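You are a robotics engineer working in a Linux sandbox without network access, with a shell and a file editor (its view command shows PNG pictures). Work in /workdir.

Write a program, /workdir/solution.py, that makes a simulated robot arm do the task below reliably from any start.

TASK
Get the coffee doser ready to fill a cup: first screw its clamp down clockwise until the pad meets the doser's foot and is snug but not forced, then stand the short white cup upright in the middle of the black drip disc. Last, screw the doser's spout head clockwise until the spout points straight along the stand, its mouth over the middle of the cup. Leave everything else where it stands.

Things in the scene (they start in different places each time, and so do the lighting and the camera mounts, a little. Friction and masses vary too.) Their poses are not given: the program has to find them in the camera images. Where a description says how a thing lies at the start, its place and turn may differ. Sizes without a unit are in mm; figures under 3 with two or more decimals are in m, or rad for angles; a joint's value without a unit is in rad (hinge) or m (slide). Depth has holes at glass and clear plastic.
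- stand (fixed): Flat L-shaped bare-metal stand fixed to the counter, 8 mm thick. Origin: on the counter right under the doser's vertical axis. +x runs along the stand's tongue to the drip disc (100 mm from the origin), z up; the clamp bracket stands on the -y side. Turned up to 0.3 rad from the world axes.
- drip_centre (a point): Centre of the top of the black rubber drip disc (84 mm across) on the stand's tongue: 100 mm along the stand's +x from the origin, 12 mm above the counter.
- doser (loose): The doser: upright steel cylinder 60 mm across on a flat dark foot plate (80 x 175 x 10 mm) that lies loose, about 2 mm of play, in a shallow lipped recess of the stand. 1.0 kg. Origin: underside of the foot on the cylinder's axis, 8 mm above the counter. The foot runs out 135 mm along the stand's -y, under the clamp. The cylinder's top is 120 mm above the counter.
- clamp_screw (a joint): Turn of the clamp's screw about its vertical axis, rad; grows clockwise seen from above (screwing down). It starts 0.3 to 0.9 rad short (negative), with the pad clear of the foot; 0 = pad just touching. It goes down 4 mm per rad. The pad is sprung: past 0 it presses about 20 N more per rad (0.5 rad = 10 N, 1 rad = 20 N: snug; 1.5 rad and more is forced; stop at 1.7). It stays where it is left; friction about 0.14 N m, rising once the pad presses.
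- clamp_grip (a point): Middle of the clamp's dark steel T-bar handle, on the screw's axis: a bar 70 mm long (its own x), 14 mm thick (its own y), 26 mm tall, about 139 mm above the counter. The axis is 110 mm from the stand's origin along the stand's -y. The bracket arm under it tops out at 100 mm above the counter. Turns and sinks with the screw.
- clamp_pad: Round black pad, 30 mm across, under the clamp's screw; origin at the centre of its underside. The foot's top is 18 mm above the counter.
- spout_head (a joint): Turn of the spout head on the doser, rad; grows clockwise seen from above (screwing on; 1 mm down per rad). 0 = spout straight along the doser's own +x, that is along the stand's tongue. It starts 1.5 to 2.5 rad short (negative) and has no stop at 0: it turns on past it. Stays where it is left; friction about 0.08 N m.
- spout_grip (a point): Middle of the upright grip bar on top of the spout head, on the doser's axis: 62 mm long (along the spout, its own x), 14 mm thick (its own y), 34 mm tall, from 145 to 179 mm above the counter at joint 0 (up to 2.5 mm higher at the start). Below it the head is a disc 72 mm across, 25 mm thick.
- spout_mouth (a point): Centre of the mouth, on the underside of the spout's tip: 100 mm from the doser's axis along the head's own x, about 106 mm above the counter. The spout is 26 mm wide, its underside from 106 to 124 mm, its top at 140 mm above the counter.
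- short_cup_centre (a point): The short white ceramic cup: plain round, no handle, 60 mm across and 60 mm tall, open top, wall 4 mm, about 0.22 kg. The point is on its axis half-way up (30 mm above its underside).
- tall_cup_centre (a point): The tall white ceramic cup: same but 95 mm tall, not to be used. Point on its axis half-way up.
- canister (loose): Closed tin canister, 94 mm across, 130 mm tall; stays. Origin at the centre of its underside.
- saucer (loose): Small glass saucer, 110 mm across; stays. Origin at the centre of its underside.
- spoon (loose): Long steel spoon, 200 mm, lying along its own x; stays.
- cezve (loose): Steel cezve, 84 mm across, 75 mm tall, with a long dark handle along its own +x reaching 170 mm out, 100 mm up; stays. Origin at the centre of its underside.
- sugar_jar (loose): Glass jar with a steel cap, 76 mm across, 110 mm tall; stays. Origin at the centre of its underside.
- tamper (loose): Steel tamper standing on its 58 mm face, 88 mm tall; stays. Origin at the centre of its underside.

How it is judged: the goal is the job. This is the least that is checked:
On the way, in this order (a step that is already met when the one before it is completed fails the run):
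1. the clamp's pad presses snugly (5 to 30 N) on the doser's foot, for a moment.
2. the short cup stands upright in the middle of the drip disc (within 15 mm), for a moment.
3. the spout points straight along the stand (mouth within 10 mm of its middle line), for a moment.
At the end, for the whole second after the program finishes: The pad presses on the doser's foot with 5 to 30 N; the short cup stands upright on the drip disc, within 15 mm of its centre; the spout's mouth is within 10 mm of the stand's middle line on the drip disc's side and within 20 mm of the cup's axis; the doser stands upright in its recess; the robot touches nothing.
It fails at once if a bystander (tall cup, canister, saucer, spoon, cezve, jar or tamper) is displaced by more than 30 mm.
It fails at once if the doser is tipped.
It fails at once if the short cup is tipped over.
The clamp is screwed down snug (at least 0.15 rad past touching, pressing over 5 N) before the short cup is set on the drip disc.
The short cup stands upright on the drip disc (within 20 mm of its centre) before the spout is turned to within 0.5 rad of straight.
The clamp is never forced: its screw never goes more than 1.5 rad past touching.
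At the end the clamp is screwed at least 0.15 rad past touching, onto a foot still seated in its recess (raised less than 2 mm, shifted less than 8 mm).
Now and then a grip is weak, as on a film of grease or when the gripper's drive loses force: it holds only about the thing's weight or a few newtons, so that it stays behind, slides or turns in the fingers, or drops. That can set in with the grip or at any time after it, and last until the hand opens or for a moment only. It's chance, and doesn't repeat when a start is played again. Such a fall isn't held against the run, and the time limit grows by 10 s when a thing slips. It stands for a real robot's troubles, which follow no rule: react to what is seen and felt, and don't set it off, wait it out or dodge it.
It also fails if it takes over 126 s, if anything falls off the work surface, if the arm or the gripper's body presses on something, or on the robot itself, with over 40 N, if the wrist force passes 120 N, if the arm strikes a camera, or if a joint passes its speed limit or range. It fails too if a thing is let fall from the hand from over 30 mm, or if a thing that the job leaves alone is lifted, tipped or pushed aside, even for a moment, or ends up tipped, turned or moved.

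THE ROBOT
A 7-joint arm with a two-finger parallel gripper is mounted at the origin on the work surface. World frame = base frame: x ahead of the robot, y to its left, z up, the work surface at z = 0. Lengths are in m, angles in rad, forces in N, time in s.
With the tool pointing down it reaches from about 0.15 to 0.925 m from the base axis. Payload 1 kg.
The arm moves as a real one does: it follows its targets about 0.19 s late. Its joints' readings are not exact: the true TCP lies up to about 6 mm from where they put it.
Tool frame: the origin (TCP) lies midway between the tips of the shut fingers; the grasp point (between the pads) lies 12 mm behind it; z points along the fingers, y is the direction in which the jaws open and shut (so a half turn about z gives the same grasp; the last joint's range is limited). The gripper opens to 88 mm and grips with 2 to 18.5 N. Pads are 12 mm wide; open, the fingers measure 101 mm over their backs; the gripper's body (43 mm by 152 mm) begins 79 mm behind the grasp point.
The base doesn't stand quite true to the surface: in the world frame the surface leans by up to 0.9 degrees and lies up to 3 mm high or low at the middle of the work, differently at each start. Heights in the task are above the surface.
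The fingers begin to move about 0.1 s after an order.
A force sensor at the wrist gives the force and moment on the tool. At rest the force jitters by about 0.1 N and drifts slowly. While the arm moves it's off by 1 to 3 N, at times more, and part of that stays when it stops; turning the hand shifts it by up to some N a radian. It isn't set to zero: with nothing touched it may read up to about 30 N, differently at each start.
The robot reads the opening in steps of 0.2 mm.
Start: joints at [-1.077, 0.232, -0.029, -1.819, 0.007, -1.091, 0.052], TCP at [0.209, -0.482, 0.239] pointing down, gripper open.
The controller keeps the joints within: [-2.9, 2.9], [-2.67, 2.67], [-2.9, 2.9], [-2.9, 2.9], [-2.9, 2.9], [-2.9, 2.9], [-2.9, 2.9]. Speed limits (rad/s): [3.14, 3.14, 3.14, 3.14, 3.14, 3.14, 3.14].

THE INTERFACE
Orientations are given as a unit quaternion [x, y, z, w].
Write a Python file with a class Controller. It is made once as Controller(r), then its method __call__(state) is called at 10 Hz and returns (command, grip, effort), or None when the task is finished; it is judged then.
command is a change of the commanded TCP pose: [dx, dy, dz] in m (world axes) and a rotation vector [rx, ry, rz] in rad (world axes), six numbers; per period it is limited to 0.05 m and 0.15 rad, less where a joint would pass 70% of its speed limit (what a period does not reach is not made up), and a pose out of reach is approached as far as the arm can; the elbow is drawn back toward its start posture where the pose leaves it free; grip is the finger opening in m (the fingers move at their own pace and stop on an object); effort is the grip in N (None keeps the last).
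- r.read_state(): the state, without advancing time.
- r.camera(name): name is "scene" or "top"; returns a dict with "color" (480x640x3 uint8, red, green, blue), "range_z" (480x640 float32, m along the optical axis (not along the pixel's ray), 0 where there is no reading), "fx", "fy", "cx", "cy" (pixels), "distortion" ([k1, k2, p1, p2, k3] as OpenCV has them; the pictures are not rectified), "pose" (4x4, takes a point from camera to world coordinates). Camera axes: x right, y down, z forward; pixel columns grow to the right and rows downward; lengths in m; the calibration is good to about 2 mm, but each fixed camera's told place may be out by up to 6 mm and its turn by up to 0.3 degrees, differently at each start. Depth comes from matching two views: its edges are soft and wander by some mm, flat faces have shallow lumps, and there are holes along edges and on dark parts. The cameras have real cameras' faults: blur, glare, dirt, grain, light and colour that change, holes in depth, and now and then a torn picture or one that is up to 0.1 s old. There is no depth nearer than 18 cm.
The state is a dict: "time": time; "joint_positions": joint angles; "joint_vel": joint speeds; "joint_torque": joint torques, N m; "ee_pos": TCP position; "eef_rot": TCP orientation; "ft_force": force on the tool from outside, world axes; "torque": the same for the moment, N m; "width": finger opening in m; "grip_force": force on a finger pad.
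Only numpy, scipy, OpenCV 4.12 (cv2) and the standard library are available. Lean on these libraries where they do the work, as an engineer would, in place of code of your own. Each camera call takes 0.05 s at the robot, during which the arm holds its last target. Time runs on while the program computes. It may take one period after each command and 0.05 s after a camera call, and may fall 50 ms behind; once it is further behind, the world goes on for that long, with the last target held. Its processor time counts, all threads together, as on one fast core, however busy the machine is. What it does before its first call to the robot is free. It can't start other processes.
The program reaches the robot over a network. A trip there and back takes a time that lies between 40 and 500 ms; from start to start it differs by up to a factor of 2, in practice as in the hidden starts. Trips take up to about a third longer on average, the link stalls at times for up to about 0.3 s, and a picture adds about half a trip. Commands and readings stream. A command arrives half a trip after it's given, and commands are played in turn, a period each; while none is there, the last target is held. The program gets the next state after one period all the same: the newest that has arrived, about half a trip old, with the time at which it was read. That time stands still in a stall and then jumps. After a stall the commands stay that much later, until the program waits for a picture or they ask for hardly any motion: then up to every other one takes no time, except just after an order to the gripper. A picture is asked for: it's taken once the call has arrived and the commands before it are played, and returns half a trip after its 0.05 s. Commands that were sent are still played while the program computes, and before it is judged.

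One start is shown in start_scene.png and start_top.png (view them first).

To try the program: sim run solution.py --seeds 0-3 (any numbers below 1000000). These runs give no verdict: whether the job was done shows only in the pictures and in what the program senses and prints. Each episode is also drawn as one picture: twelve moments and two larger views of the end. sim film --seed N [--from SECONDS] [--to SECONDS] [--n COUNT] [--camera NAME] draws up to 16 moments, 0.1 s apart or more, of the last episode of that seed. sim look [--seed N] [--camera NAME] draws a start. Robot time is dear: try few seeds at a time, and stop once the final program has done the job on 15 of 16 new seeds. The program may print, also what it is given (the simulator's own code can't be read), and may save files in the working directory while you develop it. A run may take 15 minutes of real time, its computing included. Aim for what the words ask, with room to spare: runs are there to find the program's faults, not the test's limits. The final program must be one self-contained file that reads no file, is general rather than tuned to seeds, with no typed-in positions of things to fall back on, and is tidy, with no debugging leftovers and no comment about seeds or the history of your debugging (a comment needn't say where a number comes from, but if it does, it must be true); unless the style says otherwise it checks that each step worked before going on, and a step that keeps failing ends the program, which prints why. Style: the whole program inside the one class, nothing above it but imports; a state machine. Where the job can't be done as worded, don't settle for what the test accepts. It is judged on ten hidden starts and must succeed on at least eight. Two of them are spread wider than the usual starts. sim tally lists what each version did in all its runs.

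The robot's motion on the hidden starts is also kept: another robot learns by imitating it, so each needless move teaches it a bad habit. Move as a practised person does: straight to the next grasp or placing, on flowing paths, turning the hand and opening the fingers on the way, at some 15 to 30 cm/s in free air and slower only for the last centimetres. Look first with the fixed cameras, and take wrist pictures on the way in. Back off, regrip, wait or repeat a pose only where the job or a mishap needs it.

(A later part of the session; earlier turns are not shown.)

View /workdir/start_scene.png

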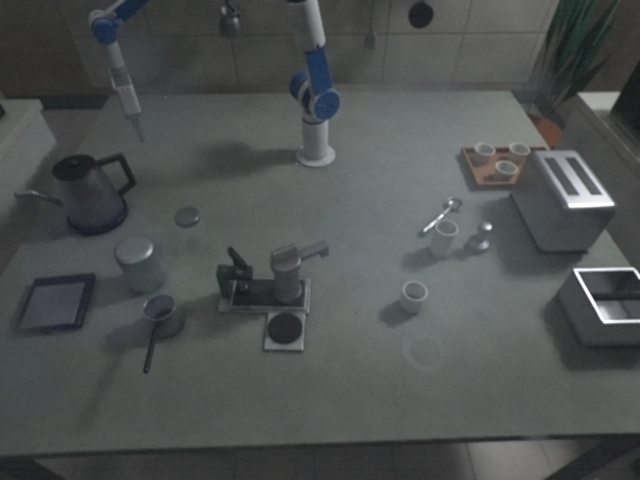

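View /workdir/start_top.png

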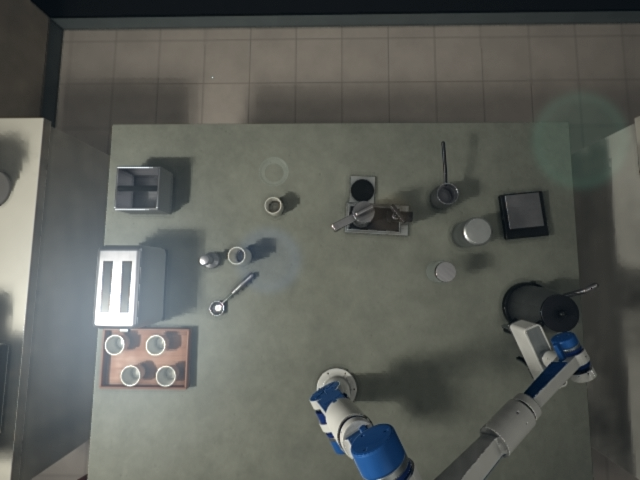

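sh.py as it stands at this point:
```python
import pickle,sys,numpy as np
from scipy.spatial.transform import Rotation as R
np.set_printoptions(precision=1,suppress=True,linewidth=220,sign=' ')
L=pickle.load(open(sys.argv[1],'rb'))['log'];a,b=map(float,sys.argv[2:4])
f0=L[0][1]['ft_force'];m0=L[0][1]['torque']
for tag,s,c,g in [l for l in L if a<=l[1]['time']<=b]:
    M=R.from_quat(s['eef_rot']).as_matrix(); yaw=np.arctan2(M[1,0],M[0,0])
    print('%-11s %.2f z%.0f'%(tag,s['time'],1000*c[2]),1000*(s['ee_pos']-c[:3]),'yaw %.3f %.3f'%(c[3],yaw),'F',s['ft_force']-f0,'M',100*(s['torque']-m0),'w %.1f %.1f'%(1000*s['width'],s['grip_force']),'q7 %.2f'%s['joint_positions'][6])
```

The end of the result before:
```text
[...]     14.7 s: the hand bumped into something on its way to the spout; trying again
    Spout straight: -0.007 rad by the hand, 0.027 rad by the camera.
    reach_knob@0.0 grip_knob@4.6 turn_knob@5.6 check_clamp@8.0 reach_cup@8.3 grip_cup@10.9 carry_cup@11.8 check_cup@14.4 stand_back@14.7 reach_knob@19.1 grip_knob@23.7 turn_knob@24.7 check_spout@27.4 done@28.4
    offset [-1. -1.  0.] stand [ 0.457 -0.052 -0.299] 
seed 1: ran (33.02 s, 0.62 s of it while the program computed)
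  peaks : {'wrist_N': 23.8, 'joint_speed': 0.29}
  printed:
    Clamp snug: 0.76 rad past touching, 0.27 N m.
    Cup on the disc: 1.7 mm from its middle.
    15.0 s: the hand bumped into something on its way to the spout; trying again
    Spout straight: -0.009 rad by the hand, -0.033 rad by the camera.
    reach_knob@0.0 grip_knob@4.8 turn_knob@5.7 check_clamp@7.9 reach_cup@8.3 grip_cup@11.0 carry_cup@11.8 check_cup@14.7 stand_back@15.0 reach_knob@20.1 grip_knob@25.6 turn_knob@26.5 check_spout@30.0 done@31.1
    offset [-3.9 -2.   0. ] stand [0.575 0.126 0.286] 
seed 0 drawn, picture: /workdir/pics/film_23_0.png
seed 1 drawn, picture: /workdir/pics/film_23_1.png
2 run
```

```bash
cd /workdir; python3 sh.py data/r0.pkl 4.3 8.6;echo; python3 sh.py data/r0.pkl 10.8 15.4; echo; python3 sh.py data/r0.pkl 23.5 29
```

View /workdir/pics/film_23_0.png

```text
reach_knob  4.36 z137 [-7.7 -3.5 95.4] yaw 0.251 0.226 F [-5.7 -3.2 -1.1] M [-21.4   7.3  -4.3] w 55.9 0.0 q7 -0.51
reach_knob  4.50 z135 [-1.4 -0.5 63.7] yaw 0.251 0.247 F [-5.3 -2.8 -1.2] M [-22.9   6.3  -4. ] w 55.9 0.0 q7 -0.51
grip_knob   4.58 z135 [-0.2  0.1 48.6] yaw 0.251 0.251 F [-5.3 -2.7 -0.9] M [-21.9   7.   -4.9] w 55.9 0.0 q7 -0.51
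grip_knob   4.69 z135 [  0.5   0.7  30.1] yaw 0.251 0.254 F [-6.3 -4.6  0.3] M [-21.9   7.7  -5.1] w 55.9 0.0 q7 -0.51
grip_knob   4.79 z135 [  0.6   0.7  18.8] yaw 0.251 0.254 F [-5.8 -3.5 -0.5] M [-22.1   7.4  -4.1] w 55.9 0.0 q7 -0.51
grip_knob   4.91 z135 [ 0.5  0.4  9.5] yaw 0.251 0.253 F [-4.7 -3.4  0.1] M [-22.5   7.9  -5. ] w 55.9 0.0 q7 -0.51
grip_knob   4.98 z135 [ 0.3  0.2  5.5] yaw 0.251 0.252 F [-4.8 -3.1  0.3] M [-23.1   7.5  -4.5] w 55.9 0.0 q7 -0.51
grip_knob   5.09 z135 [ 0.1 -0.1  2.3] yaw 0.251 0.252 F [-5.7 -3.  -0.5] M [-21.7   8.   -4.3] w 55.9 0.0 q7 -0.51
grip_knob   5.18 z135 [ 0.  -0.1  1.2] yaw 0.251 0.251 F [-5.5 -3.6 -0.2] M [-22.1   7.4  -4.5] w 48.4 0.0 q7 -0.51
grip_knob   5.30 z135 [-0.5  0.   0.5] yaw 0.251 0.251 F [-5.3 -3.3 -0.1] M [-22.4   7.1  -4.8] w 28.2 0.0 q7 -0.51
grip_knob   5.35 z135 [-0.3 -0.8  0.6] yaw 0.251 0.251 F [-5.3 -4.3  9.4] M [-21.8  13.5  -7.3] w 18.9 6.7 q7 -0.51
grip_knob   5.51 z135 [-0.1 -0.7  1.4] yaw 0.251 0.252 F [-6.6 -3.5  5.5] M [-31.2  29.    3.3] w 14.0 19.0 q7 -0.52
turn_knob   5.61 z135 [-0.  -0.4  1.5] yaw 0.232 0.251 F [-6.5 -3.3  5.6] M [-31.1  29.6   2.7] w 14.0 19.0 q7 -0.52
turn_knob   5.69 z135 [-0.  -0.3  1.7] yaw 0.190 0.251 F [-6.6 -3.4  5.6] M [-30.7  29.6   2.9] w 14.0 19.0 q7 -0.52
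turn_knob   5.81 z134 [-0.  -0.2  2. ] yaw 0.115 0.251 F [-6.5 -3.2  5.5] M [-30.5  30.5   3.2] w 14.0 19.0 q7 -0.52
turn_knob   5.90 z134 [-0.  -0.1  2.3] yaw 0.020 0.251 F [-6.6 -3.4  5.7] M [-30.1  31.5   2.3] w 14.0 19.0 q7 -0.52
turn_knob   5.99 z134 [ 0.  -0.1  2.7] yaw -0.075 0.251 F [-6.5 -3.1  5.6] M [-30.3  32.2   3.4] w 14.0 19.1 q7 -0.53
turn_knob   6.10 z133 [ 0.  -0.1  3.1] yaw -0.171 0.244 F [-6.5 -2.8  6. ] M [-26.6  32.9   7.8] w 14.2 19.3 q7 -0.52
turn_knob   6.20 z133 [ 0.  -0.1  3.4] yaw -0.266 0.219 F [-6.7 -3.   6. ] M [-25.   30.5   9. ] w 14.2 19.4 q7 -0.50
turn_knob   6.27 z133 [ 0.  -0.1  3.6] yaw -0.361 0.189 F [-7.5 -3.3  5.8] M [-23.6  31.3   9.2] w 14.2 19.4 q7 -0.47
turn_knob   6.40 z132 [ 0.  -0.1  3.7] yaw -0.457 0.098 F [-6.6 -2.2  5.1] M [-23.   32.4  10. ] w 14.2 19.5 q7 -0.39
turn_knob   6.49 z132 [ 0.  -0.1  3.7] yaw -0.552 0.019 F [-7.2 -1.8  4.7] M [-22.4  32.3  10.5] w 14.2 19.5 q7 -0.31
turn_knob   6.60 z131 [ 0.  -0.2  3.7] yaw -0.647 -0.080 F [-6.4 -2.1  5.5] M [-24.1  33.8  11.3] w 14.2 19.5 q7 -0.22
turn_knob   6.71 z131 [ 0.  -0.2  3.7] yaw -0.743 -0.182 F [-4.2 -1.3  6.9] M [-23.   34.9  11.9] w 14.2 19.6 q7 -0.12
turn_knob   6.80 z131 [-0.  -0.2  3.7] yaw -0.838 -0.269 F [-5.6 -1.6  5.6] M [-23.8  36.7  12.1] w 14.2 19.6 q7 -0.04
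turn_knob   6.88 z130 [-0.  -0.2  3.8] yaw -0.926 -0.348 F [-4.3 -0.8  7.6] M [-23.8  37.5  13.1] w 14.2 19.6 q7 0.03
turn_knob   6.95 z130 [-0.  -0.1  3.8] yaw -0.991 -0.412 F [-5.  -0.6  6.8] M [-22.7  39.7  14.5] w 14.2 19.7 q7 0.09
turn_knob   7.11 z130 [-0.  -0.2  3.4] yaw -1.037 -0.562 F [-4.6  0.4  7.1] M [-19.3  42.8  18.1] w 14.2 20.0 q7 0.24
turn_knob   7.21 z130 [-0.  -0.2  3.2] yaw -1.070 -0.658 F [-4.2  0.2  7.2] M [-17.6  44.8  19.8] w 14.2 20.1 q7 0.33
turn_knob   7.29 z130 [-0.1 -0.1  2.9] yaw -1.087 -0.737 F [-4.3 -0.1  6.5] M [-16.   46.9  22.2] w 14.2 20.2 q7 0.40
turn_knob   7.38 z130 [-0.1 -0.1  2.7] yaw -1.099 -0.814 F [-2.8  0.4  7.1] M [-12.3  48.9  23.8] w 14.2 20.3 q7 0.47
turn_knob   7.48 z130 [-0.1 -0.1  2.3] yaw -1.099 -0.903 F [-3.1  0.9  7.3] M [-9.1 50.1 24.9] w 14.2 20.4 q7 0.56
turn_knob   7.56 z130 [-0.1 -0.1  2.1] yaw -1.099 -0.954 F [-2.5  0.9  7.2] M [-5.7 51.2 26.1] w 14.2 20.5 q7 0.61
turn_knob   7.65 z130 [-0.1 -0.1  1.9] yaw -1.099 -1.003 F [-3.4  0.2  7.5] M [-4.1 50.9 26.8] w 14.2 20.5 q7 0.65
turn_knob   7.81 z130 [-0.1 -0.1  1.7] yaw -1.099 -1.059 F [-2.1  1.   7.5] M [-0.6 51.1 27.6] w 14.2 20.6 q7 0.71
turn_knob   7.89 z130 [-0.  -0.1  1.7] yaw -1.099 -1.076 F [-2.  1.  8.] M [  1.4  50.9  28.3] w 14.2 20.6 q7 0.72
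check_clamp 8.00 z130 [-0.  -0.1  1.6] yaw -1.099 -1.089 F [-2.6  0.5  6.7] M [-1.  52.1 28.6] w 14.2 20.5 q7 0.74
check_clamp 8.10 z130 [-0.1 -0.1  1.6] yaw -1.099 -1.094 F [-2.4  1.7  7.5] M [ 16.   57.   28.5] w 14.2 20.6 q7 0.74
check_clamp 8.19 z130 [-0.  -0.1  1.6] yaw -1.099 -1.095 F [-4.1  2.5 10.2] M [ 31.5  84.5  27.4] w 14.2 20.8 q7 0.74
reach_cup   8.30 z133 [-0.  -0.1 -1.8] yaw -1.099 -1.096 F [-4.9  2.9 12.8] M [ 42.6  98.9  27.9] w 14.2 21.1 q7 0.74
reach_cup   8.41 z143 [ -0.1   0.1 -11.5] yaw -1.099 -1.096 F [-5.1  2.8 12.3] M [ 42.5  98.2  28.2] w 14.2 21.0 q7 0.75
reach_cup   8.50 z158 [  3.3   1.6 -26.9] yaw -1.099 -1.097 F [ 3.7  2.6  3.4] M [ 32.9 -52.2  -0.8] w 24.3 1.4 q7 0.75
reach_cup   8.59 z171 [ -0.3  -1.9 -40.6] yaw -1.097 -1.098 F [-0.4  0.1 -0.5] M [-0.2  2.1  0.5] w 40.4 0.0 q7 0.75

reach_cup   10.86 z32 [ 0.4 -1.5 70.9] yaw -0.741 -0.741 F [-3.  -1.2 -0.4] M [-4.1  5.1 -0.7] w 88.1 0.0 q7 1.19
grip_cup    10.93 z32 [  0.7   1.5  55. ] yaw -0.741 -0.738 F [-1.5 -1.4 -0.6] M [-5.8  5.5 -1.4] w 88.1 0.0 q7 1.19
grip_cup    11.05 z32 [  0.7   2.9  35. ] yaw -0.741 -0.737 F [-0.2  0.5  0.2] M [-6.3  5.7 -1.5] w 88.1 0.0 q7 1.19
grip_cup    11.18 z32 [  0.6   2.1  18.8] yaw -0.741 -0.738 F [-3.   0.7 -1. ] M [-6.3  5.3 -1.3] w 88.1 0.0 q7 1.19
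grip_cup    11.29 z32 [  0.4   0.9  10. ] yaw -0.741 -0.740 F [-2.7 -0.5  0.1] M [-6.2  5.7 -1.2] w 88.1 0.0 q7 1.19
grip_cup    11.39 z32 [ 0.3  0.5  4.9] yaw -0.741 -0.740 F [-2.2 -0.2  0. ] M [-5.7  5.4 -0.5] w 88.1 0.0 q7 1.19
grip_cup    11.48 z32 [ 0.2  0.2  2.4] yaw -0.741 -0.741 F [-2.1  0.1 -0.6] M [-6.4  4.9 -1.4] w 88.1 0.0 q7 1.19
grip_cup    11.61 z32 [ 0.1  0.   1.1] yaw -0.741 -0.741 F [-2.3 -0.1  0.2] M [-6.7  5.1 -0.9] w 76.5 0.0 q7 1.19
grip_cup    11.71 z32 [-0.4 -0.3  0.6] yaw -0.741 -0.741 F [-5.3 -3.2  2.3] M [-43.9  39.1   1.8] w 58.7 1.7 q7 1.18
carry_cup   11.81 z36 [-0.3 -0.2 -2.8] yaw -0.741 -0.741 F [-1.7  0.1  2. ] M [-8.7  4.6 -2.3] w 58.3 18.4 q7 1.18
carry_cup   11.88 z46 [ -0.4  -0.1 -12.8] yaw -0.741 -0.741 F [-1.9  0.1  2.1] M [-8.7  6.5 -1.8] w 58.3 18.4 q7 1.18
carry_cup   12.01 z59 [ -0.4   0.  -26.1] yaw -0.741 -0.741 F [-2.7 -0.2  3.6] M [-16.3  26.5  -2.5] w 58.3 18.4 q7 1.18
carry_cup   12.11 z67 [ -1.2   1.8 -33.9] yaw -0.740 -0.741 F [-3.2 -0.3  4.7] M [-20.4  38.1  -2.5] w 58.3 18.5 q7 1.18
carry_cup   12.20 z73 [ -5.   10.8 -39.9] yaw -0.736 -0.741 F [-3.  -0.3  4.1] M [-21.1  34.7  -2.6] w 58.3 18.5 q7 1.17
carry_cup   12.27 z78 [-10.9  27.5 -44.6] yaw -0.727 -0.741 F [-1.8 -0.2 -0.6] M [-10.4   1.9  -1.3] w 58.3 18.4 q7 1.17
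carry_cup   12.40 z81 [-19.6  50.7 -44.8] yaw -0.715 -0.741 F [-3.2  0.5 -3.3] M [-6.8  6.1 -1.4] w 58.3 18.4 q7 1.17
carry_cup   12.51 z83 [-24.3  77.4 -35.6] yaw -0.701 -0.741 F [-2.7  1.9 -2.8] M [-6.2  5.4 -2. ] w 58.3 18.4 q7 1.17
carry_cup   12.56 z84 [-27.5 104.4 -30.7] yaw -0.687 -0.741 F [-1.9  1.7 -1.8] M [-5.1  4.7 -1.3] w 58.3 18.4 q7 1.16
carry_cup   12.70 z85 [-27.7 128.5 -18. ] yaw -0.673 -0.734 F [-2.7 -0.7 -1.8] M [-0.8  7.5 -0.9] w 58.3 18.4 q7 1.15
carry_cup   12.80 z84 [-24.7 145.5 -11.5] yaw -0.659 -0.728 F [-3.3  1.  -1.9] M [-0.9  7.2 -1.4] w 58.3 18.4 q7 1.12
carry_cup   12.86 z83 [-20.9 163.5  -7.7] yaw -0.645 -0.724 F [-3.1  0.5 -2.5] M [-2.1  6.1 -1.2] w 58.3 18.4 q7 1.10
carry_cup   12.98 z82 [-10.8 164.1  -1.3] yaw -0.631 -0.711 F [-2.1 -1.2 -1. ] M [-3.9  4.9 -0.9] w 58.3 18.4 q7 1.03
carry_cup   13.09 z79 [ -1.  162.3   3.8] yaw -0.618 -0.698 F [-1.   0.7 -2.1] M [-5.8  4.7 -0.6] w 58.3 18.4 q7 0.97
carry_cup   13.20 z76 [   7.8  152.9    8.6] yaw -0.608 -0.684 F [-2.8  0.2 -0.9] M [-7.6  5.5 -1.5] w 58.3 18.4 q7 0.90
carry_cup   13.28 z71 [  14.   142.6   13.7] yaw -0.602 -0.673 F [-2.8  0.4 -3.8] M [-7.1  5.4 -0.9] w 58.3 18.4 q7 0.85
carry_cup   13.37 z66 [  17.2  124.4   19.2] yaw -0.600 -0.661 F [-1.7  0.7 -3.2] M [-7.   4.  -1.7] w 58.3 18.4 q7 0.80
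carry_cup   13.50 z57 [ 16.5  87.8  27.1] yaw -0.599 -0.643 F [-3.5  0.7 -2.7] M [-7.6  5.2 -1.8] w 58.3 18.4 q7 0.71
carry_cup   13.61 z49 [ 14.   58.8  33.3] yaw -0.599 -0.629 F [-3.   0.1 -3.2] M [-10.1   5.7  -1.5] w 58.3 18.4 q7 0.65
carry_cup   13.68 z43 [ 11.8  42.4  37.8] yaw -0.599 -0.622 F [-1.7  0.  -1.2] M [-11.1   6.7  -1.6] w 58.3 18.4 q7 0.61
carry_cup   13.77 z41 [  8.4  23.7  38. ] yaw -0.599 -0.614 F [-3.5 -0.9  0.3] M [-12.4   7.   -1. ] w 58.3 18.4 q7 0.57
carry_cup   13.89 z40 [  4.3   7.4  33.9] yaw -0.599 -0.606 F [-3.  -1.1 -2.2] M [-13.    7.9  -1.1] w 58.3 18.4 q7 0.53
carry_cup   14.00 z39 [  2.2   2.   27.3] yaw -0.599 -0.602 F [-3.3  0.3 -0.5] M [-10.5   6.8  -1.9] w 58.3 18.4 q7 0.51
carry_cup   14.08 z38 [  1.2   1.1  21.1] yaw -0.599 -0.600 F [-3.   0.3 -0.4] M [-8.4  7.6 -1.6] w 58.3 18.4 q7 0.51
carry_cup   14.20 z37 [  0.4   0.7  13. ] yaw -0.599 -0.599 F [-2.7  0.1 -2. ] M [-7.5  7.1 -1.6] w 58.3 18.4 q7 0.51
carry_cup   14.29 z36 [ 0.   0.2  9.2] yaw -0.599 -0.599 F [-2.6  0.2 -1.8] M [-7.7  7.1 -1.6] w 58.3 18.4 q7 0.51
check_cup   14.41 z36 [ 0.1 -0.4  6.6] yaw -0.599 -0.600 F [-4.6  1.   8.6] M [ 24.   38.8   0. ] w 58.3 18.4 q7 0.50
check_cup   14.50 z36 [ 0.2 -0.4  6.6] yaw -0.599 -0.600 F [-7.   1.8 10.7] M [ 33.9  85.7   0.8] w 58.3 18.4 q7 0.50
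check_cup   14.58 z36 [ 0.2 -0.4  6.5] yaw -0.599 -0.600 F [-8.8  2.5 15.5] M [  45.1  120.8    1. ] w 58.3 18.4 q7 0.50
stand_back  14.66 z40 [ 0.2 -0.4  2.3] yaw -0.599 -0.600 F [-10.6   2.7  19.5] M [  53.2  147.5    0.9] w 58.3 18.4 q7 0.50
stand_back  15.28 z49 [  0.   -0.2 -13. ] yaw -0.599 -0.600 F [-2.7 -0.1  0.2] M [-8.   6.4 -2.3] w 88.1 0.0 q7 0.50

reach_knob  23.62 z159 [-2.9 -5.1 75.6] yaw 1.303 1.275 F [-3.4 -7.5  0.2] M [-33.   -6.1  -5.6] w 55.9 0.0 q7 -1.33
grip_knob   23.72 z159 [-0.9 -1.5 53.8] yaw 1.303 1.294 F [-5.8 -7.6  1.6] M [-32.4  -6.5  -6.4] w 55.9 0.0 q7 -1.33
grip_knob   23.81 z159 [-0.3 -0.2 37.6] yaw 1.303 1.301 F [-2.9 -7.5 -0.7] M [-33.2  -6.1  -5.9] w 55.9 0.0 q7 -1.33
grip_knob   23.86 z159 [-0.2  0.1 30.4] yaw 1.303 1.303 F [-3.6 -7.   0.1] M [-33.4  -6.   -5.6] w 55.9 0.0 q7 -1.33
grip_knob   24.02 z159 [  0.1   0.2  13.7] yaw 1.303 1.305 F [-5.2 -7.1 -0.5] M [-33.6  -6.5  -5.4] w 55.9 0.0 q7 -1.33
grip_knob   24.06 z159 [  0.1   0.1  10.5] yaw 1.303 1.304 F [-5.1 -7.3 -1. ] M [-33.9  -6.8  -6.2] w 55.9 0.0 q7 -1.33
grip_knob   24.06 z159 [  0.1   0.1  10.5] yaw 1.303 1.304 F [-5.1 -7.3 -1. ] M [-33.9  -6.8  -6.2] w 55.9 0.0 q7 -1.33
grip_knob   24.29 z159 [ 0.1 -0.2  1.8] yaw 1.303 1.303 F [-4.3 -8.  -0.1] M [-33.5  -6.8  -5.9] w 54.6 0.0 q7 -1.33
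grip_knob   24.40 z159 [-0.1 -0.1  0.9] yaw 1.303 1.303 F [-4.6 -7.9  0.1] M [-33.9  -6.   -5.8] w 38.7 0.0 q7 -1.34
grip_knob   24.48 z159 [-0.5 -0.1  0.4] yaw 1.303 1.303 F [-4.8 -8.1 -0.1] M [-34.   -6.2  -5.7] w 23.6 0.0 q7 -1.34
grip_knob   24.61 z159 [-1.1  0.   0.2] yaw 1.303 1.303 F [-5.4 -7.3  2.3] M [-25.   13.5 -13.7] w 13.8 18.5 q7 -1.34
turn_knob   24.69 z159 [-0.6  0.   0.2] yaw 1.282 1.303 F [-6.3 -7.2  2.8] M [-21.9  27.4 -13.1] w 13.8 18.5 q7 -1.34
turn_knob   24.82 z159 [-0.4  0.   0.3] yaw 1.238 1.303 F [-7.6 -7.   3.8] M [-16.5  47.  -13. ] w 13.8 18.5 q7 -1.34
turn_knob   24.88 z159 [-0.2  0.   0.4] yaw 1.157 1.303 F [-7.8 -6.7  4.4] M [-13.6  56.1 -13.6] w 13.8 18.5 q7 -1.34
turn_knob   24.99 z159 [-0.1 -0.   0.5] yaw 1.059 1.303 F [-8.9 -6.7  5. ] M [-10.8  70.  -12.9] w 13.8 18.5 q7 -1.35
turn_knob   25.07 z159 [-0.1 -0.   0.5] yaw 0.961 1.303 F [-8.9 -6.5  5.2] M [ -9.8  74.4 -14. ] w 13.8 18.5 q7 -1.35
turn_knob   25.22 z159 [ 0.  -0.   0.7] yaw 0.862 1.302 F [-9.2 -6.7  5.6] M [ -7.6  81.8 -12.2] w 13.8 18.5 q7 -1.35
turn_knob   25.31 z159 [ 0.1 -0.1  0.8] yaw 0.764 1.294 F [-8.2 -7.1  4.3] M [-16.  62.  -2.] w 13.8 18.4 q7 -1.34
turn_knob   25.41 z159 [ 0.2 -0.1  0.8] yaw 0.665 1.267 F [-7.9 -6.4  3.1] M [-20.9  53.3   4.2] w 13.8 18.3 q7 -1.32
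turn_knob   25.50 z159 [ 0.1 -0.1  0.9] yaw 0.567 1.221 F [-6.7 -7.2  2.6] M [-21.5  47.8   5.5] w 13.8 18.3 q7 -1.27
turn_knob   25.57 z159 [ 0.1 -0.   0.9] yaw 0.468 1.167 F [-6.5 -7.5  2.3] M [-22.3  44.1   5.2] w 13.8 18.3 q7 -1.22
turn_knob   25.64 z158 [ 0. -0.  1.] yaw 0.370 1.111 F [-7.9 -6.6  2.2] M [-21.9  43.1   5.4] w 13.8 18.3 q7 -1.17
turn_knob   25.77 z158 [ 0. -0.  1.] yaw 0.271 0.987 F [-8.  -5.4  3. ] M [-21.9  41.9   5.3] w 13.8 18.3 q7 -1.05
turn_knob   25.78 z158 [ 0.  -0.   1.1] yaw 0.173 0.979 F [-7.7 -5.3  2.2] M [-22.6  41.2   5.5] w 13.8 18.3 q7 -1.04
turn_knob   26.01 z158 [ 0.  -0.   0.9] yaw 0.074 0.760 F [-9.1 -5.4  3.3] M [-19.5  47.5   5.5] w 13.8 18.3 q7 -0.83
turn_knob   26.11 z158 [ 0.  -0.   0.9] yaw -0.025 0.661 F [-7.6 -5.3  3.8] M [-18.5  50.2   6.4] w 13.8 18.3 q7 -0.74
turn_knob   26.22 z158 [ 0.  -0.   0.9] yaw -0.118 0.555 F [-9.2 -3.2  2.3] M [-17.4  53.4   6.7] w 13.8 18.3 q7 -0.64
turn_knob   26.28 z158 [ 0.  -0.   0.9] yaw -0.187 0.489 F [-9.1 -2.9  3.5] M [-17.7  53.3   6.5] w 13.8 18.3 q7 -0.57
turn_knob   26.34 z158 [ 0.  -0.   0.9] yaw -0.235 0.432 F [-8.5 -4.1  3.4] M [-17.1  56.1   6.3] w 13.8 18.3 q7 -0.52
turn_knob   26.51 z158 [ 0.  -0.   0.8] yaw -0.270 0.268 F [-8.1 -1.7  3.5] M [-16.8  58.1   6.9] w 13.8 18.3 q7 -0.36
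turn_knob   26.59 z158 [ 0.  -0.   0.8] yaw -0.285 0.186 F [-9.2 -1.8  4.3] M [-16.7  59.5   7.3] w 13.8 18.3 q7 -0.28
turn_knob   26.68 z158 [ 0.  -0.   0.7] yaw -0.299 0.095 F [-8.9 -0.6  3.9] M [-15.4  59.5   7.5] w 13.8 18.3 q7 -0.19
turn_knob   26.79 z158 [ 0.1 -0.1  0.6] yaw -0.299 -0.009 F [-9.5 -1.   3.3] M [-15.6  59.2   7.5] w 13.8 18.3 q7 -0.09
turn_knob   26.89 z158 [ 0.  -0.   0.5] yaw -0.299 -0.095 F [-7.9  0.3  3. ] M [-14.4  61.1   7.3] w 13.8 18.3 q7 -0.01
turn_knob   26.92 z158 [ 0.  -0.   0.5] yaw -0.299 -0.114 F [-7.7  0.1  3.2] M [-13.9  61.    7.4] w 13.8 18.3 q7 0.01
turn_knob   26.92 z158 [ 0.  -0.   0.5] yaw -0.299 -0.114 F [-7.7  0.1  3.2] M [-13.9  61.    7.4] w 13.8 18.3 q7 0.01
turn_knob   27.22 z158 [-0.  -0.   0.3] yaw -0.299 -0.260 F [-7.3 -0.3  3.5] M [-13.6  61.6   6.7] w 13.8 18.3 q7 0.15
turn_knob   27.31 z158 [-0.  -0.   0.3] yaw -0.299 -0.280 F [-6.5 -0.1  2.4] M [-18.6  58.1   5.6] w 13.8 18.3 q7 0.17
check_spout 27.42 z158 [ 0.  -0.   0.3] yaw -0.299 -0.292 F [-6.8  0.2  2.8] M [-10.6  56.    6.3] w 13.8 18.3 q7 0.18
check_spout 27.51 z158 [ 0.1 -0.   0.3] yaw -0.299 -0.297 F [-6.7  0.7  4.6] M [-7.9 64.9  5.4] w 13.8 18.4 q7 0.19
check_spout 27.61 z158 [ 0.3 -0.1  0.3] yaw -0.299 -0.299 F [-8.   0.7  7.2] M [-1.6 79.1  5. ] w 13.8 18.4 q7 0.19
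check_spout 27.68 z161 [ 0.3 -0.1 -2.5] yaw -0.299 -0.299 F [-8.5  0.9  6.4] M [-1.4 85.5  5.2] w 13.8 18.4 q7 0.19
check_spout 27.82 z169 [  0.6  -0.1 -10.7] yaw -0.299 -0.300 F [-8.2  0.8  5.9] M [-1.7 84.5  1.7] w 13.8 18.4 q7 0.19
check_spout 27.86 z182 [  0.6   0.1 -24.2] yaw -0.299 -0.300 F [-8.   0.4  4.6] M [-4.3 78.4  0.4] w 13.8 18.4 q7 0.19
check_spout 28.01 z195 [  1.5  -0.  -36.8] yaw -0.299 -0.300 F [-4.  -0.9  0.2] M [-12.1   8.5  -3. ] w 19.1 0.0 q7 0.19
check_spout 28.12 z204 [  1.3   0.  -46. ] yaw -0.299 -0.300 F [-4.1 -0.8  0.2] M [-12.7   7.8  -2.8] w 37.2 0.0 q7 0.20
check_spout 28.18 z211 [  0.9   0.2 -52.7] yaw -0.299 -0.300 F [-4.1 -0.8 -0.1] M [-13.1   9.3  -2.5] w 49.2 0.0 q7 0.20
check_spout 28.32 z216 [  0.    0.3 -57. ] yaw -0.299 -0.300 F [-4.2 -0.5  0. ] M [-12.4   8.5  -3.1] w 55.5 0.0 q7 0.20
check_spout 28.41 z218 [ -1.5   0.5 -56.8] yaw -0.299 -0.300 F [-4.6 -1.5  0.4] M [-12.7   9.4  -3.9] w 55.9 0.0 q7 0.20
done        28.42 z218 [ -1.6   0.5 -56.5] yaw -0.299 -0.300 F [-5.1 -1.1  0.6] M [-12.2   8.6  -3.4] w 55.9 0.0 q7 0.20
```

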